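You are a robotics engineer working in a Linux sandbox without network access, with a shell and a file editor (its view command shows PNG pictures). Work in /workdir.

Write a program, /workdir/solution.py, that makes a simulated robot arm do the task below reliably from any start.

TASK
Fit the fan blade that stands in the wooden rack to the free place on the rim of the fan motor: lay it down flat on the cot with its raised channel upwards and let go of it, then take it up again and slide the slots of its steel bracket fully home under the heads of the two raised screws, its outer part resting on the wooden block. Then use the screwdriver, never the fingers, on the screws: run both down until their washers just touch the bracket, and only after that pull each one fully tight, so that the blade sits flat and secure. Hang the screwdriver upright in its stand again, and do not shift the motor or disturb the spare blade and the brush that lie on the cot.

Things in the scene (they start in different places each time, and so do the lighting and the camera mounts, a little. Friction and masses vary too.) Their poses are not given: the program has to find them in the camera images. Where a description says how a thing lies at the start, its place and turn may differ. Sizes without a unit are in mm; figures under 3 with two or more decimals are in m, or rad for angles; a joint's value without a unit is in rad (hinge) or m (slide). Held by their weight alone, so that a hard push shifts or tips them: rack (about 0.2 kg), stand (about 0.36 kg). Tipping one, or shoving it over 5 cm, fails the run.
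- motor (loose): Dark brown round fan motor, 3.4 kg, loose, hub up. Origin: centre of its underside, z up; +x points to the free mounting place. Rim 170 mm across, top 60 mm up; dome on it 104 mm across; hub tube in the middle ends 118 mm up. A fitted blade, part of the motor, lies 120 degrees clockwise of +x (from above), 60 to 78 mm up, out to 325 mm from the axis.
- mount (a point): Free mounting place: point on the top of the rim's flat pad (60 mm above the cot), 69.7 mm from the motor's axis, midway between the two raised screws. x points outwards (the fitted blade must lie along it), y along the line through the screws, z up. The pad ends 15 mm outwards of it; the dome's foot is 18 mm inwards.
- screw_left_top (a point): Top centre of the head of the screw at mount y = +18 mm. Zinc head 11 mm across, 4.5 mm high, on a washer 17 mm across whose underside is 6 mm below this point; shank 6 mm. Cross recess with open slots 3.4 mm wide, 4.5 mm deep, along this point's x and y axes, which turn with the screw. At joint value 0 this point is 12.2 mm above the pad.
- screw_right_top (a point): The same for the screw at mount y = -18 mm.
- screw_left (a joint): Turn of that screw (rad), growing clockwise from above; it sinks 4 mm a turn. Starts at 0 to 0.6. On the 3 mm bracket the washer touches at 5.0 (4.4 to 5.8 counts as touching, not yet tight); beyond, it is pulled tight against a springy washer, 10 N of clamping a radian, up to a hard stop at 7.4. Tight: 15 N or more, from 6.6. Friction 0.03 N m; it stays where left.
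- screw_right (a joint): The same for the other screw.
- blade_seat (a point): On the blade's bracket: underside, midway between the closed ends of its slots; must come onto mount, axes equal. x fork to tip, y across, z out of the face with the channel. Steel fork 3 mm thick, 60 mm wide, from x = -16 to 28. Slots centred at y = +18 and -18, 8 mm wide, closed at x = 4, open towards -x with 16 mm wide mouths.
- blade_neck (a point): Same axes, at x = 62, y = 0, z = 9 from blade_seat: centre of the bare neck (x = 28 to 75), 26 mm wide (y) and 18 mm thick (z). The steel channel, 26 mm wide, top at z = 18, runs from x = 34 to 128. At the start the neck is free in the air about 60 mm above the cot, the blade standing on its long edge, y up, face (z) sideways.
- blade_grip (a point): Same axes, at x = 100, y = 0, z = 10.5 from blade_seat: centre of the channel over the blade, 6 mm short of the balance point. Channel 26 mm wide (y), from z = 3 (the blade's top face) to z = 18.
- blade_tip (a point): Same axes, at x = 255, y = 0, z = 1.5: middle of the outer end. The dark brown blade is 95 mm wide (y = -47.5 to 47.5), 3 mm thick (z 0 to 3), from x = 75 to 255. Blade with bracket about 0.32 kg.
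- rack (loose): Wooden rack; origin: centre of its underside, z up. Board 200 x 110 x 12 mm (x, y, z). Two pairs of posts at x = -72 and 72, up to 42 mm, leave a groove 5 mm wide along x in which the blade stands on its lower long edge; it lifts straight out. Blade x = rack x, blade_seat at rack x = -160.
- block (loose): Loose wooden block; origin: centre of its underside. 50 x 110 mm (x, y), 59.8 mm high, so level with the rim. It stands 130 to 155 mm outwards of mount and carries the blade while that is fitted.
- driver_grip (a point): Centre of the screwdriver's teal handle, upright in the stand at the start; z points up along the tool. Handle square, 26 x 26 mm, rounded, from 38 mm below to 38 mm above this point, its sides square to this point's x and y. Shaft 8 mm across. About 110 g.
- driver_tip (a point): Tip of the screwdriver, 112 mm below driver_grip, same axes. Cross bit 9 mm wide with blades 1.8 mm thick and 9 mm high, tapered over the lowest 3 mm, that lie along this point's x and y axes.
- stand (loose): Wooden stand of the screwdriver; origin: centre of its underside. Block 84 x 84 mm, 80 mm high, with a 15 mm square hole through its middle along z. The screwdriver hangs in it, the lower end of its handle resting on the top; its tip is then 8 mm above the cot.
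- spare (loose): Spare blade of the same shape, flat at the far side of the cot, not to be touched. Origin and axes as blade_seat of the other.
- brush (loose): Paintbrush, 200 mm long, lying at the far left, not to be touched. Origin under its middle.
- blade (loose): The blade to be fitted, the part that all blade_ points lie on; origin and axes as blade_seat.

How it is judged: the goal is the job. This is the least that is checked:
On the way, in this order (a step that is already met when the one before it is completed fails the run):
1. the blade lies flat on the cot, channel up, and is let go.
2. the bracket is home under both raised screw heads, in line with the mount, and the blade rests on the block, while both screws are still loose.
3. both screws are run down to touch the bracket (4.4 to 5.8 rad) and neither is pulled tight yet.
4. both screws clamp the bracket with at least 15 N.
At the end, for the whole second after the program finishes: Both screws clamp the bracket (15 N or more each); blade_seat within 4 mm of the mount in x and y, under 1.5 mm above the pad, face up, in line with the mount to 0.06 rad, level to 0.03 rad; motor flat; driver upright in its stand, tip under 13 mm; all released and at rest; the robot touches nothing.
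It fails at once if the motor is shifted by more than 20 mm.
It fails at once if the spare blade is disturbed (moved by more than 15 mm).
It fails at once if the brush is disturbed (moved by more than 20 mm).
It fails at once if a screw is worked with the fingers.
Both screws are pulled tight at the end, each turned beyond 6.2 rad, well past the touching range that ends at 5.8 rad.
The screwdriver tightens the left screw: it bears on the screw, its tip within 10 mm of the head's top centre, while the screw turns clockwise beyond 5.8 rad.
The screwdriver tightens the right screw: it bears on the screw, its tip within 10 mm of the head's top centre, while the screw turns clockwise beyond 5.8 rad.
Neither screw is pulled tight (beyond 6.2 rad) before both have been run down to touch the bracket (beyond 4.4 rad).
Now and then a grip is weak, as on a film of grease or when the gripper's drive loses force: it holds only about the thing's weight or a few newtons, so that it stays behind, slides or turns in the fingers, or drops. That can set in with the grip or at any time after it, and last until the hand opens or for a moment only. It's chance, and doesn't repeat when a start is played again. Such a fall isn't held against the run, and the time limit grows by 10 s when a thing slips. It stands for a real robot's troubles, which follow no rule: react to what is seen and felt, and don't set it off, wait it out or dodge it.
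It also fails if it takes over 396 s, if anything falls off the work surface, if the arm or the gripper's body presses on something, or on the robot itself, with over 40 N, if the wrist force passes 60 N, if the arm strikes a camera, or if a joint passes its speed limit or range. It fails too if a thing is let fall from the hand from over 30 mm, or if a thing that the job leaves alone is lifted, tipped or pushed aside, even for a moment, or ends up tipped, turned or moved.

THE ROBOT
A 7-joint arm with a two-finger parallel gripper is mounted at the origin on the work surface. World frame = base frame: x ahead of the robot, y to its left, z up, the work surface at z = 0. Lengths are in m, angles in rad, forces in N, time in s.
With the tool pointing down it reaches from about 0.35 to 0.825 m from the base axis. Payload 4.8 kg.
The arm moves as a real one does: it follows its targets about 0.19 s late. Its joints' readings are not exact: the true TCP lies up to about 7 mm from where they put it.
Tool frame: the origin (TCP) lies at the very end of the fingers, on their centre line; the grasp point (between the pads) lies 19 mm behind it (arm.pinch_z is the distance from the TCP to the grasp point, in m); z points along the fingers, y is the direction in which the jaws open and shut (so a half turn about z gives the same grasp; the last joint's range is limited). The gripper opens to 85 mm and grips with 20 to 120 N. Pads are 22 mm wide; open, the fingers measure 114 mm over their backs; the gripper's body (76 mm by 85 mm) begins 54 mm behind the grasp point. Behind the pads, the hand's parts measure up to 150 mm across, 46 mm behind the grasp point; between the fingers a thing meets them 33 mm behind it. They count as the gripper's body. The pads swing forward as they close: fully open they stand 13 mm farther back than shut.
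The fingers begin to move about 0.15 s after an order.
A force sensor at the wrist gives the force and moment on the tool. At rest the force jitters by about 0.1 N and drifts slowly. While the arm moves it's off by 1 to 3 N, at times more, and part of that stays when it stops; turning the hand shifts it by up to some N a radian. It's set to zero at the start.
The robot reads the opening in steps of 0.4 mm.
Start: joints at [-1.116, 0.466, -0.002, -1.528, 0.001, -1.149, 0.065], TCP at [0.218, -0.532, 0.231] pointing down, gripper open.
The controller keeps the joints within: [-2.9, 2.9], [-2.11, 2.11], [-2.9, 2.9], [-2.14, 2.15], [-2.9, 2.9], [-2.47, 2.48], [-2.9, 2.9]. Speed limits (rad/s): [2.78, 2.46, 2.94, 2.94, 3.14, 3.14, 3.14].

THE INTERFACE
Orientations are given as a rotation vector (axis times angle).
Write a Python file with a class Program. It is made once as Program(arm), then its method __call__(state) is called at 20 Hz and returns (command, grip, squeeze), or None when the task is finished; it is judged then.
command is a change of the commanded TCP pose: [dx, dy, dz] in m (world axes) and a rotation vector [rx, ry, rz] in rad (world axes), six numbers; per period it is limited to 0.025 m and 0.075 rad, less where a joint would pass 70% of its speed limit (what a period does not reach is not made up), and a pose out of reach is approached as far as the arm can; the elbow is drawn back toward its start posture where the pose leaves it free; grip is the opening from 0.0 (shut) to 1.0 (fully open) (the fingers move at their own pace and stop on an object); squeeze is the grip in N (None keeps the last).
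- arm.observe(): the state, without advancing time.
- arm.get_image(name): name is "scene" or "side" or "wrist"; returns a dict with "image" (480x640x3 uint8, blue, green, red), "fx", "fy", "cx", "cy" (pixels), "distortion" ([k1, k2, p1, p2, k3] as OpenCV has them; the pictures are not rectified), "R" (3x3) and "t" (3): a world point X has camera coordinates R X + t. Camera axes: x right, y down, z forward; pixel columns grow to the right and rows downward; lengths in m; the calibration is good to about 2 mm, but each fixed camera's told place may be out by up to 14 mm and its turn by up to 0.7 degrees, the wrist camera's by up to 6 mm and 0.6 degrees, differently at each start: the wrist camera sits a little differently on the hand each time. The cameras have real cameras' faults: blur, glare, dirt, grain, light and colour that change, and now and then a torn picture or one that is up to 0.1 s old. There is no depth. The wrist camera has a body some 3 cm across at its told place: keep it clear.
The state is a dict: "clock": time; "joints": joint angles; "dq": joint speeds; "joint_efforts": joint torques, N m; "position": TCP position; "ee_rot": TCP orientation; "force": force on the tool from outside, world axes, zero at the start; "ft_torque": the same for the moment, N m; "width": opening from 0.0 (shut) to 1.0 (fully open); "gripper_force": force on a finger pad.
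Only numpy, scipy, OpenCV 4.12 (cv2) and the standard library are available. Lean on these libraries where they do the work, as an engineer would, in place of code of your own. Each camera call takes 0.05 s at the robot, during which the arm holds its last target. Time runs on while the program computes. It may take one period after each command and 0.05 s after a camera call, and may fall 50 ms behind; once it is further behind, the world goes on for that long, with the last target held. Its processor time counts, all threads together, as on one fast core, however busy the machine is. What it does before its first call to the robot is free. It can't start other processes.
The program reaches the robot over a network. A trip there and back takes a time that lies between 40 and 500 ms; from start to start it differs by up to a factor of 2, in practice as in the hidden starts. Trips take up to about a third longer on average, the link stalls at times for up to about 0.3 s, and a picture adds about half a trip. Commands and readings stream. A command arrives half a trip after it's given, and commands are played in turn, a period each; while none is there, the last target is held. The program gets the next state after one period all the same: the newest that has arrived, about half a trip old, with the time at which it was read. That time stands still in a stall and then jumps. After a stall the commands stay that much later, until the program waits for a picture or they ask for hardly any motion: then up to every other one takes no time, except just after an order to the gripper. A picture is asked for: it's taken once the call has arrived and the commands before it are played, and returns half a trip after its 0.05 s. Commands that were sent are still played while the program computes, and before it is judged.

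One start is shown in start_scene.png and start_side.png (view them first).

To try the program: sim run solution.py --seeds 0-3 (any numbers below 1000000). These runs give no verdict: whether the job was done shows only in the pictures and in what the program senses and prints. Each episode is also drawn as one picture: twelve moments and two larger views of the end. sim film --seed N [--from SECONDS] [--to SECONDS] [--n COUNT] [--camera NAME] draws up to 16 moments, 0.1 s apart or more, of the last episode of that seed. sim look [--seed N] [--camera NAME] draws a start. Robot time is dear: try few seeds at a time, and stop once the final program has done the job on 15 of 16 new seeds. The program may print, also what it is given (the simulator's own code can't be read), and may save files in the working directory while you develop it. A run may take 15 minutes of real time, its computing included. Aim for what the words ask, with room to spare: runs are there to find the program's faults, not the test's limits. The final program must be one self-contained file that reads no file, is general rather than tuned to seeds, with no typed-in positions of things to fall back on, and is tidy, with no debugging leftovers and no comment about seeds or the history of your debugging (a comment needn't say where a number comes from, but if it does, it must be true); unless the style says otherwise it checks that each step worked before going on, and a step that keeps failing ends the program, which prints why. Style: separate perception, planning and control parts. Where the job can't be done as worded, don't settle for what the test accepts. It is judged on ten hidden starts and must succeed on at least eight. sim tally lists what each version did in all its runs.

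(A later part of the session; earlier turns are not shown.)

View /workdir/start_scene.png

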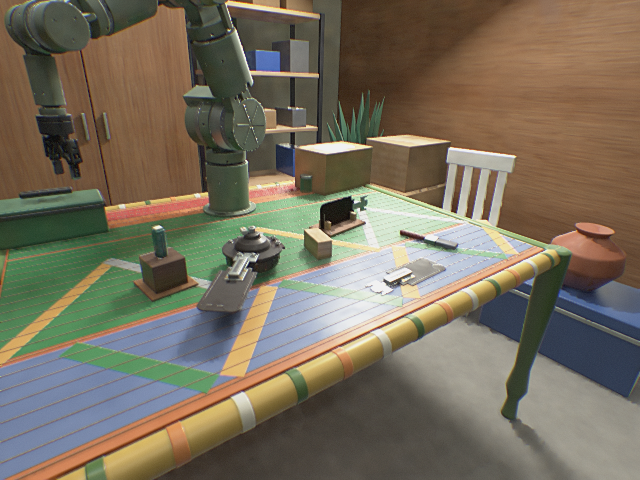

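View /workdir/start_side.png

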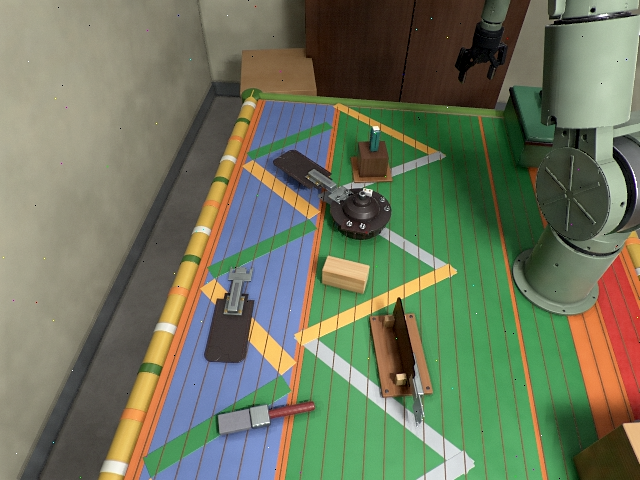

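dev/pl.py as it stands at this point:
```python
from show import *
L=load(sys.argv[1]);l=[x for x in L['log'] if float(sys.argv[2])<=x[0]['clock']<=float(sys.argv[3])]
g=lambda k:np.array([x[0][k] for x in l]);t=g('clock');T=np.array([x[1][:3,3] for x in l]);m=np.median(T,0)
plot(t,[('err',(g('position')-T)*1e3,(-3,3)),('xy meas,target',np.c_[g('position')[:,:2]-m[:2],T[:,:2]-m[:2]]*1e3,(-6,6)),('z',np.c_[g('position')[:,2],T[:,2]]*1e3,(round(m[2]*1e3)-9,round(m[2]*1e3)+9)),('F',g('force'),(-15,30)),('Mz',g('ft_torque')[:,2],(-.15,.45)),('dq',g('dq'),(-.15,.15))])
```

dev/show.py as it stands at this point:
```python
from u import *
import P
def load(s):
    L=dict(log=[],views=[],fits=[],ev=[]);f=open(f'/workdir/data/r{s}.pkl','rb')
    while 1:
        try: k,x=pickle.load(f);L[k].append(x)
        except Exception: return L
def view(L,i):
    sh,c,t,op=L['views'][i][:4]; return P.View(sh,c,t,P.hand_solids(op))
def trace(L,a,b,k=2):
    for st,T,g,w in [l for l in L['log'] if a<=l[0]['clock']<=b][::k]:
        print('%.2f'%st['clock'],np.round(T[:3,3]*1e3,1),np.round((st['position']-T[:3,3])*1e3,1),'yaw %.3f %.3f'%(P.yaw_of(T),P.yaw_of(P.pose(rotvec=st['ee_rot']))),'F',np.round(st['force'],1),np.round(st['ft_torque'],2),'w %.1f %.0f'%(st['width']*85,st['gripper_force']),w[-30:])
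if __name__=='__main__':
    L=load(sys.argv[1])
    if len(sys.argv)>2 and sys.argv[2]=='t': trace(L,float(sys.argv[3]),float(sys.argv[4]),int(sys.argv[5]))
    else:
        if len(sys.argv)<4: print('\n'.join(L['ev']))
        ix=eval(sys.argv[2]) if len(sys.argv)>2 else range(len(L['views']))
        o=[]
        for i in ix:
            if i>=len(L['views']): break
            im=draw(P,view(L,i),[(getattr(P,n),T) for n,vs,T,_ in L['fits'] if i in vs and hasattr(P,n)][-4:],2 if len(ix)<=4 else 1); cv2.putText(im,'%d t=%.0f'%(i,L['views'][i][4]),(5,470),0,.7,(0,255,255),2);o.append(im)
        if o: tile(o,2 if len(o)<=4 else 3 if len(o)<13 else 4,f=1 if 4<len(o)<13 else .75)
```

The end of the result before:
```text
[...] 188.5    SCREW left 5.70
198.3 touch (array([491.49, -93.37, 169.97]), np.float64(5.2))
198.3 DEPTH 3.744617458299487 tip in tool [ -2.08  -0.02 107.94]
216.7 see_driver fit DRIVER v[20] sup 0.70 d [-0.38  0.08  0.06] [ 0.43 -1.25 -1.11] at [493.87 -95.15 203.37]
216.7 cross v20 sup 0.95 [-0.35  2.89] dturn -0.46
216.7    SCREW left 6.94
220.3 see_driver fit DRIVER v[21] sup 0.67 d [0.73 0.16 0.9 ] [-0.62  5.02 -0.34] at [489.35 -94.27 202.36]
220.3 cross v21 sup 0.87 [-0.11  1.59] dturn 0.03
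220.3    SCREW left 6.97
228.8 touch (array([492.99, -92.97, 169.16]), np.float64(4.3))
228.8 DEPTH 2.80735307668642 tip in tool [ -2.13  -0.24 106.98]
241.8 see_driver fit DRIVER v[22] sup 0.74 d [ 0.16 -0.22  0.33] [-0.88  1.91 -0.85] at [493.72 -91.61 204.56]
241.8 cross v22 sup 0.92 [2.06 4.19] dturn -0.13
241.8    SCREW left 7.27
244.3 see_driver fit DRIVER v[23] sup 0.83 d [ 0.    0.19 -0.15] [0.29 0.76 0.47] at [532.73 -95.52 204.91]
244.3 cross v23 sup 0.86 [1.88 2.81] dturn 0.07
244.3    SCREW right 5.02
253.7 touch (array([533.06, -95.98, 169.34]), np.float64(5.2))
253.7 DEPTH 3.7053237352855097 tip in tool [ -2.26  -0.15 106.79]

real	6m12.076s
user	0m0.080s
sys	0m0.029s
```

```bash
cd /workdir/dev; cp ../data/r3.pkl ../data/rb3.pkl; sed -i 's/(-15,30)/(-30,30)/' pl.py; python3 pl.py 3 96 147; cp ../pics/a.png ../pics/b.png; python3 pl.py 3 188 242
```

View /workdir/pics/b.png

View /workdir/pics/a.png

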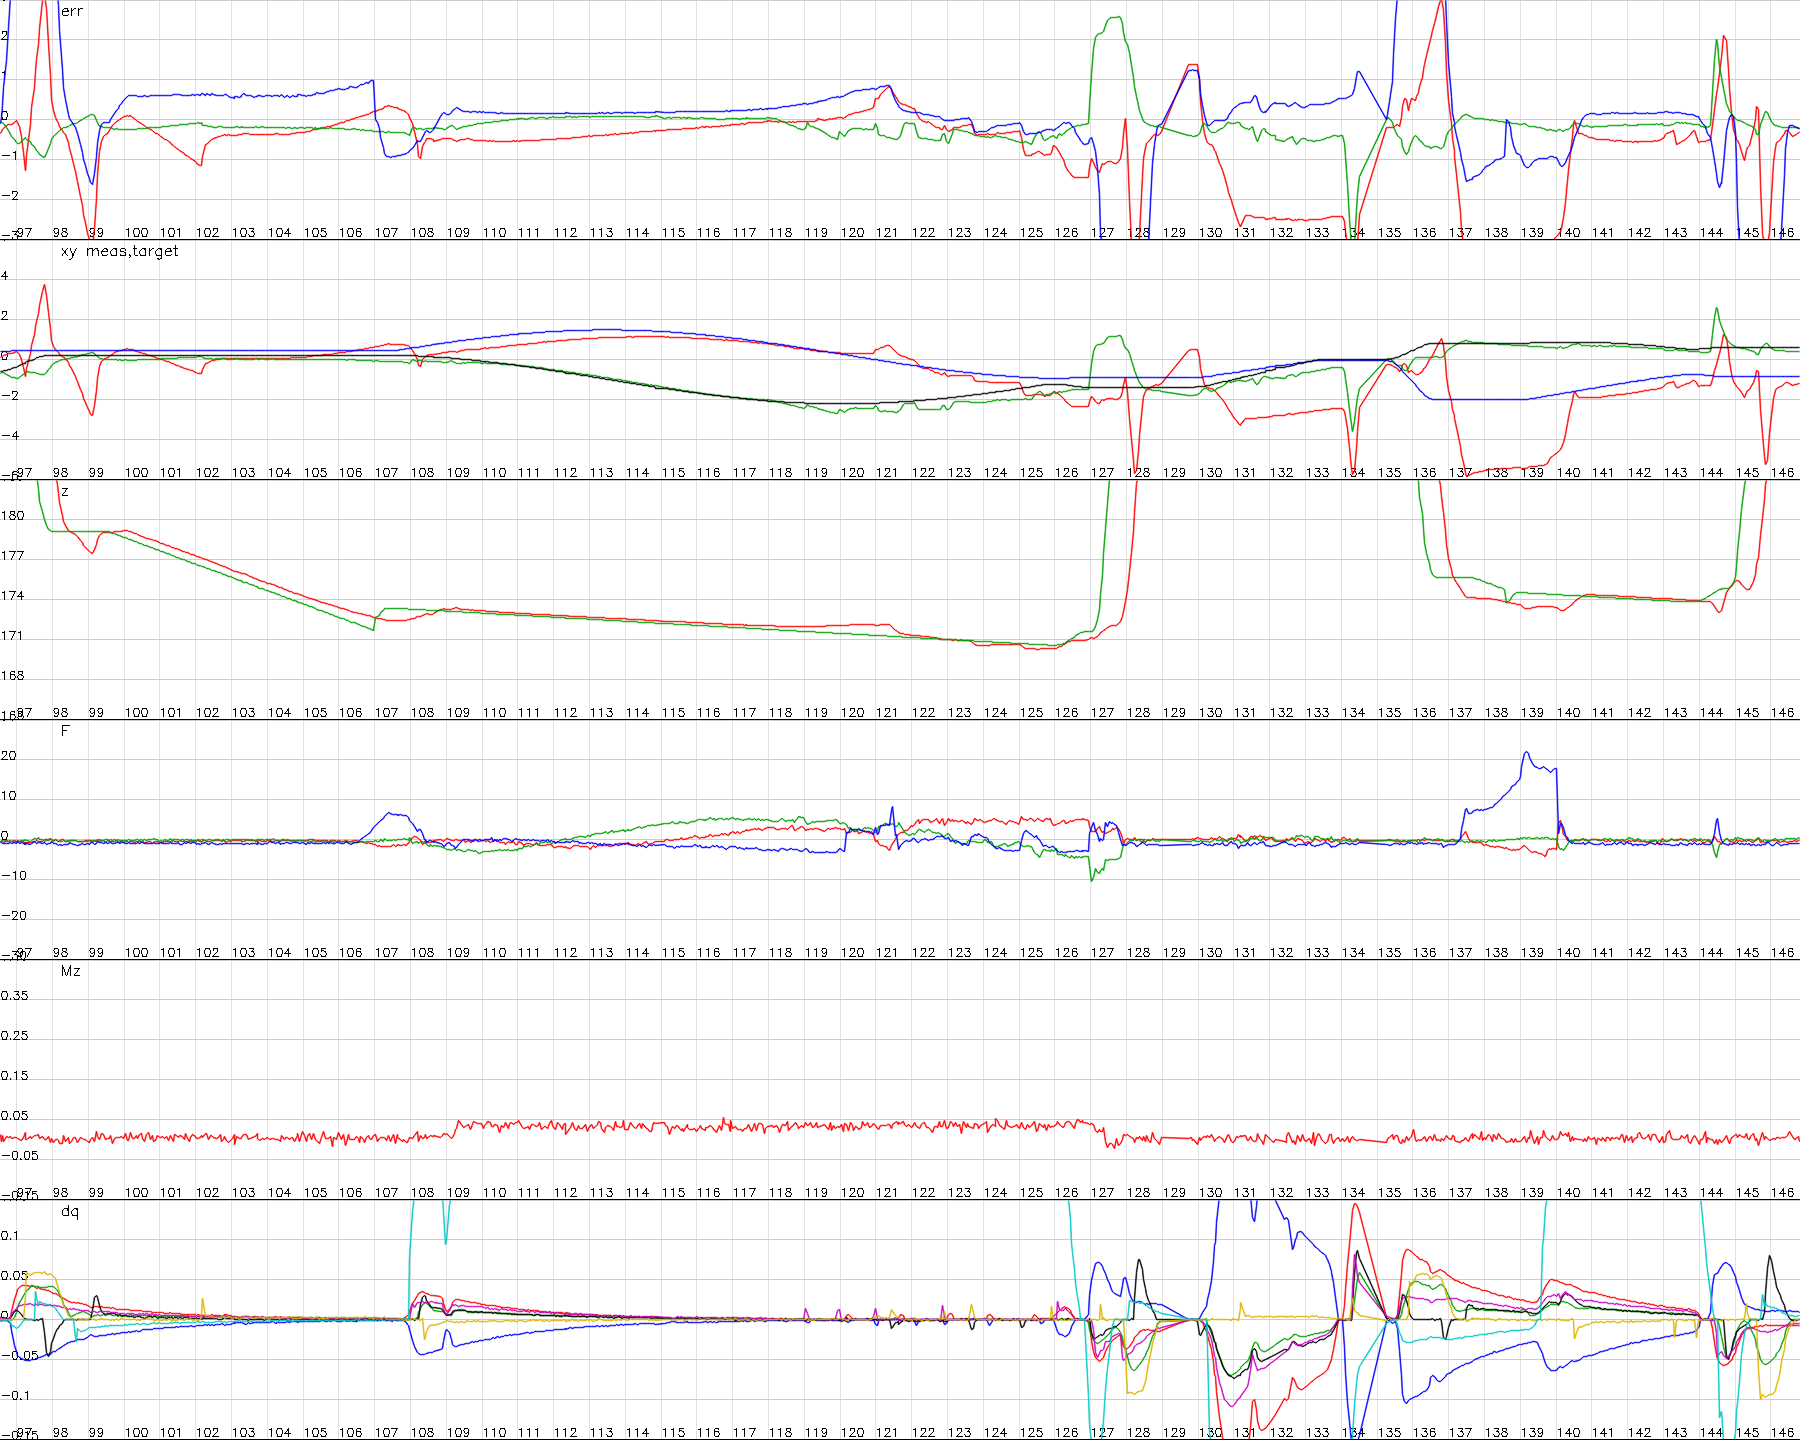

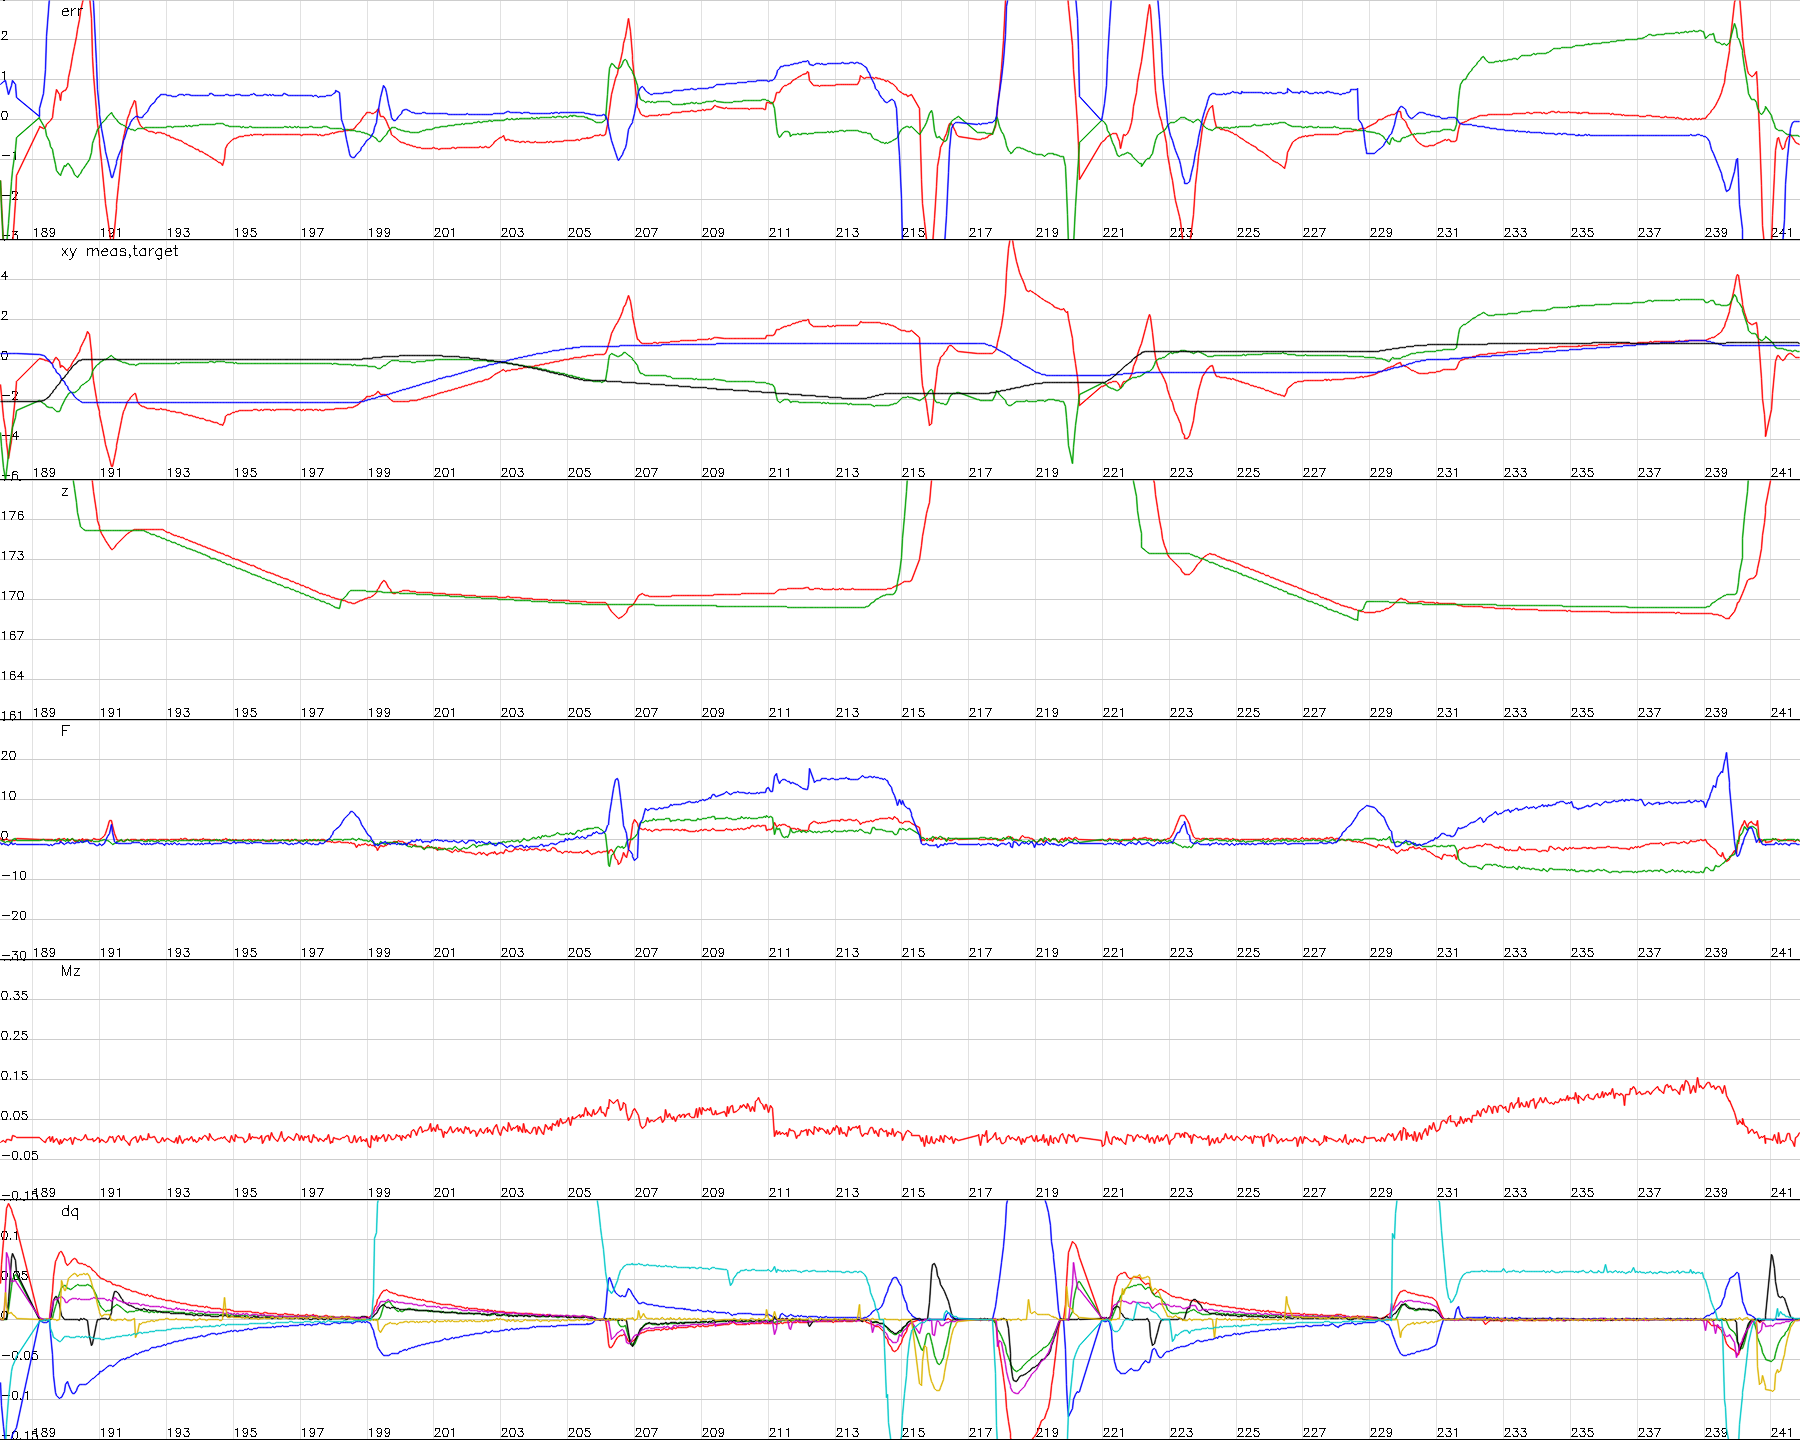

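```bash
cd /workdir/dev; python3 show.py b3 t 253 257 4; python3 show.py b3 t 85 88.5 5; cat > t4.py <<'E'
from show import *
np.set_printoptions(precision=2)
o=[]
for nm,ix in (('a3',(18,19,20,23)),('b3',(12,13,14,18))):
  L=load(nm)
  for i in ix:
    v=view(L,i);T=v.tool@P.inv(P.pointing_down((-.5,0,-6) *np.array(1e-3) if nm=='a3' else (0,0,-.005),0))
    p,t=v.edges_of(P.DRIVER,T);uv=v.project(P.apply(T,p));k=np.abs(t[:,1])>.9
    off,s=v.edge_peaks(uv[k],np.tile([0,1.],(k.sum(),1)),4);b=off[np.arange(k.sum()),s.argmax(1)]
    key=np.round(p[k][:,[0,2]]*1e3)
    print(nm,i,[(u.tolist(),round(float(np.median(b[(key==u).all(1)])),2)) for u in np.unique(key,axis=0)])
    o.append(draw(P,v,[(P.DRIVER,T)],5,(460,860)))
tile(o,4)
E
python3 t4.py
```

View /workdir/pics/a.png

```text
253.03 [533.1 -96.  169.2] [-0.4 -0.2  0.6] yaw 1.140 1.140 F [-0.1 -0.  -0.8] [ 0.01 -0.02  0.01] w 25.2 70 stroke/_t/touch/step
253.24 [533.1 -96.  169. ] [-0.3 -0.2  0.5] yaw 1.140 1.140 F [-0.7  0.1  1.6] [ 0.07  0.13 -0.01] w 25.2 70 stroke/_t/touch/step
253.45 [533.1 -96.  168.8] [-0.1 -0.2  0.7] yaw 1.140 1.140 F [-0.8  0.1  1.4] [0.04 0.17 0.01] w 25.2 70 stroke/_t/touch/step
253.62 [533.1 -96.  169.3] [-0.1 -0.3  0. ] yaw 1.140 1.140 F [0.6 0.2 4.4] [-0.04 -0.22  0.01] w 25.2 71 stroke/_t/touch/fall_back/step
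253.82 [533.1 -96.  169.9] [-0.2 -0.3 -0.7] yaw 1.140 1.140 F [0.6 0.1 6.3] [ 0.02 -0.24 -0.  ] w 25.2 71 stroke/move/step
254.05 [533.1 -96.  170. ] [-0.1 -0.3 -0.9] yaw 1.139 1.140 F [-0.1  0.6  6.9] [ 0.04 -0.05 -0.01] w 25.2 71 stroke/twist/step
254.21 [533.1 -96.  170. ] [-0.1 -0.3 -0.9] yaw 1.119 1.140 F [-0.   0.4  6.9] [ 0.07 -0.03 -0.  ] w 25.2 71 stroke/twist/step
254.44 [533.2 -96.1 170. ] [-0.2 -0.2 -0.9] yaw 1.075 1.140 F [-0.2  0.4  6.9] [0.09 0.01 0.01] w 25.2 71 stroke/twist/step
254.65 [533.3 -96.1 170. ] [-0.3 -0.1 -0.8] yaw 1.027 1.131 F [0.1 0.1 6.9] [ 0.07 -0.02 -0.  ] w 25.2 71 stroke/twist/step
254.85 [533.4 -96.2 169.9] [-0.7 -0.9 -0.8] yaw 0.979 1.100 F [0.7 1.9 6.9] [ 0.68 -0.32  0.01] w 25.2 71 stroke/twist/step
255.04 [533.4 -96.2 169.9] [-2.  -2.5 -1.3] yaw 0.931 1.058 F [ 6.9  7.1 18.9] [ 2.02 -2.12  0.04] w 25.2 73 stroke/twist/step
85.04 [ 478.4 -386.8  124. ] [ 1.9 -2.  41.7] yaw -0.274 -0.183 F [-0.8 -0.2  0.2] [-0.01  0.01 -0.  ] w 49.9 0 take_driver/move/step
85.29 [ 478.6 -387.   115.1] [-0.8  0.  33.7] yaw -0.295 -0.217 F [-0.7  0.4 -0.3] [0.01 0.02 0.  ] w 49.9 0 take_driver/move/step
85.53 [ 478.7 -387.   112.8] [-0.7 -0.  21.6] yaw -0.300 -0.250 F [-0.3  0.   0.1] [0.   0.02 0.01] w 49.9 0 take_driver/move/step
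85.80 [ 478.7 -387.   112.8] [-0.7  0.1  7.6] yaw -0.301 -0.282 F [-0.2  0.4 -0.6] [0.01 0.01 0.01] w 49.9 0 e_driver/move/settle/wait/step
86.04 [ 478.7 -387.   112.8] [-0.6 -0.   1.3] yaw -0.301 -0.297 F [-0.6  0.2  0.1] [ 0.   -0.02  0.  ] w 49.9 0 e_driver/move/settle/wait/step
86.29 [ 478.7 -387.   112.8] [-0.3 -0.2  0.5] yaw -0.301 -0.300 F [-0.2 -0.  -0.1] [ 0.   -0.01 -0.  ] w 49.9 0 e_driver/move/settle/wait/step
86.52 [ 478.7 -387.   112.8] [-0.4 -0.2  0.4] yaw -0.301 -0.301 F [-0.2  0.3  0. ] [ 0.   -0.01  0.01] w 49.9 0 grasp/_await_fingers/wait/step
86.78 [ 478.7 -387.   112.8] [-0.5 -0.1  0.3] yaw -0.301 -0.301 F [-0.2  0.3 -0. ] [ 0.03  0.01 -0.01] w 49.9 0 grasp/_await_fingers/wait/step
87.00 [ 478.7 -387.   112.8] [-0.5 -0.1  0.3] yaw -0.301 -0.302 F [-0.3 -0.  -0.4] [0.   0.   0.02] w 32.0 0 grasp/_await_fingers/wait/step
87.30 [ 478.7 -387.   112.8] [-0.1  0.3  0.3] yaw -0.301 -0.301 F [-2.  -1.8 10.6] [-0.34  0.43  0.01] w 25.5 25 take_driver/grasp/wait/step
87.55 [ 478.7 -387.   112.8] [-0.1  0.3  0.3] yaw -0.301 -0.301 F [-2.2 -1.5 10.9] [-0.33  0.45  0.01] w 25.5 25 take_driver/grasp/wait/step
87.78 [ 478.7 -387.   113.6] [-0.1  0.2 -0.5] yaw -0.301 -0.301 F [-3.3 -0.8 19.9] [-0.03  0.58  0.02] w 25.2 70 take_driver/move/step
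88.05 [ 478.7 -387.   119.6] [ 0.2  0.4 -6.5] yaw -0.301 -0.301 F [-4.8 -3.2 23.6] [-0.64  0.98 -0.01] w 25.2 70 take_driver/move/step
88.28 [ 478.7 -387.   132.3] [  0.2   0.4 -19.2] yaw -0.301 -0.302 F [-5.5 -4.1 24.1] [-0.72  1.06  0.02] w 25.2 70 take_driver/move/step
a3 18 [([-9.0, 41.0], 2.08), ([9.0, 41.0], -1.76), ([12.0, -34.0], -0.28)]
a3 19 [([-9.0, 41.0], 0.13), ([9.0, 41.0], -1.93), ([12.0, -34.0], -0.03)]
a3 20 [([-9.0, 41.0], -0.18), ([9.0, 41.0], -3.16), ([12.0, -34.0], -0.29)]
a3 23 [([-9.0, 41.0], -0.27), ([9.0, 41.0], -2.98), ([12.0, -34.0], -0.07)]
b3 12 [([-9.0, 41.0], -1.18), ([9.0, 41.0], -2.22), ([12.0, -34.0], -0.22)]
b3 13 [([-9.0, 41.0], -2.1), ([9.0, 41.0], -3.76), ([12.0, -34.0], -0.46)]
b3 14 [([-9.0, 41.0], -1.19), ([9.0, 41.0], -4.05), ([12.0, -34.0], -0.29)]
b3 18 [([-9.0, 41.0], -1.04), ([9.0, 41.0], 2.19), ([12.0, -34.0], -0.06)]
```

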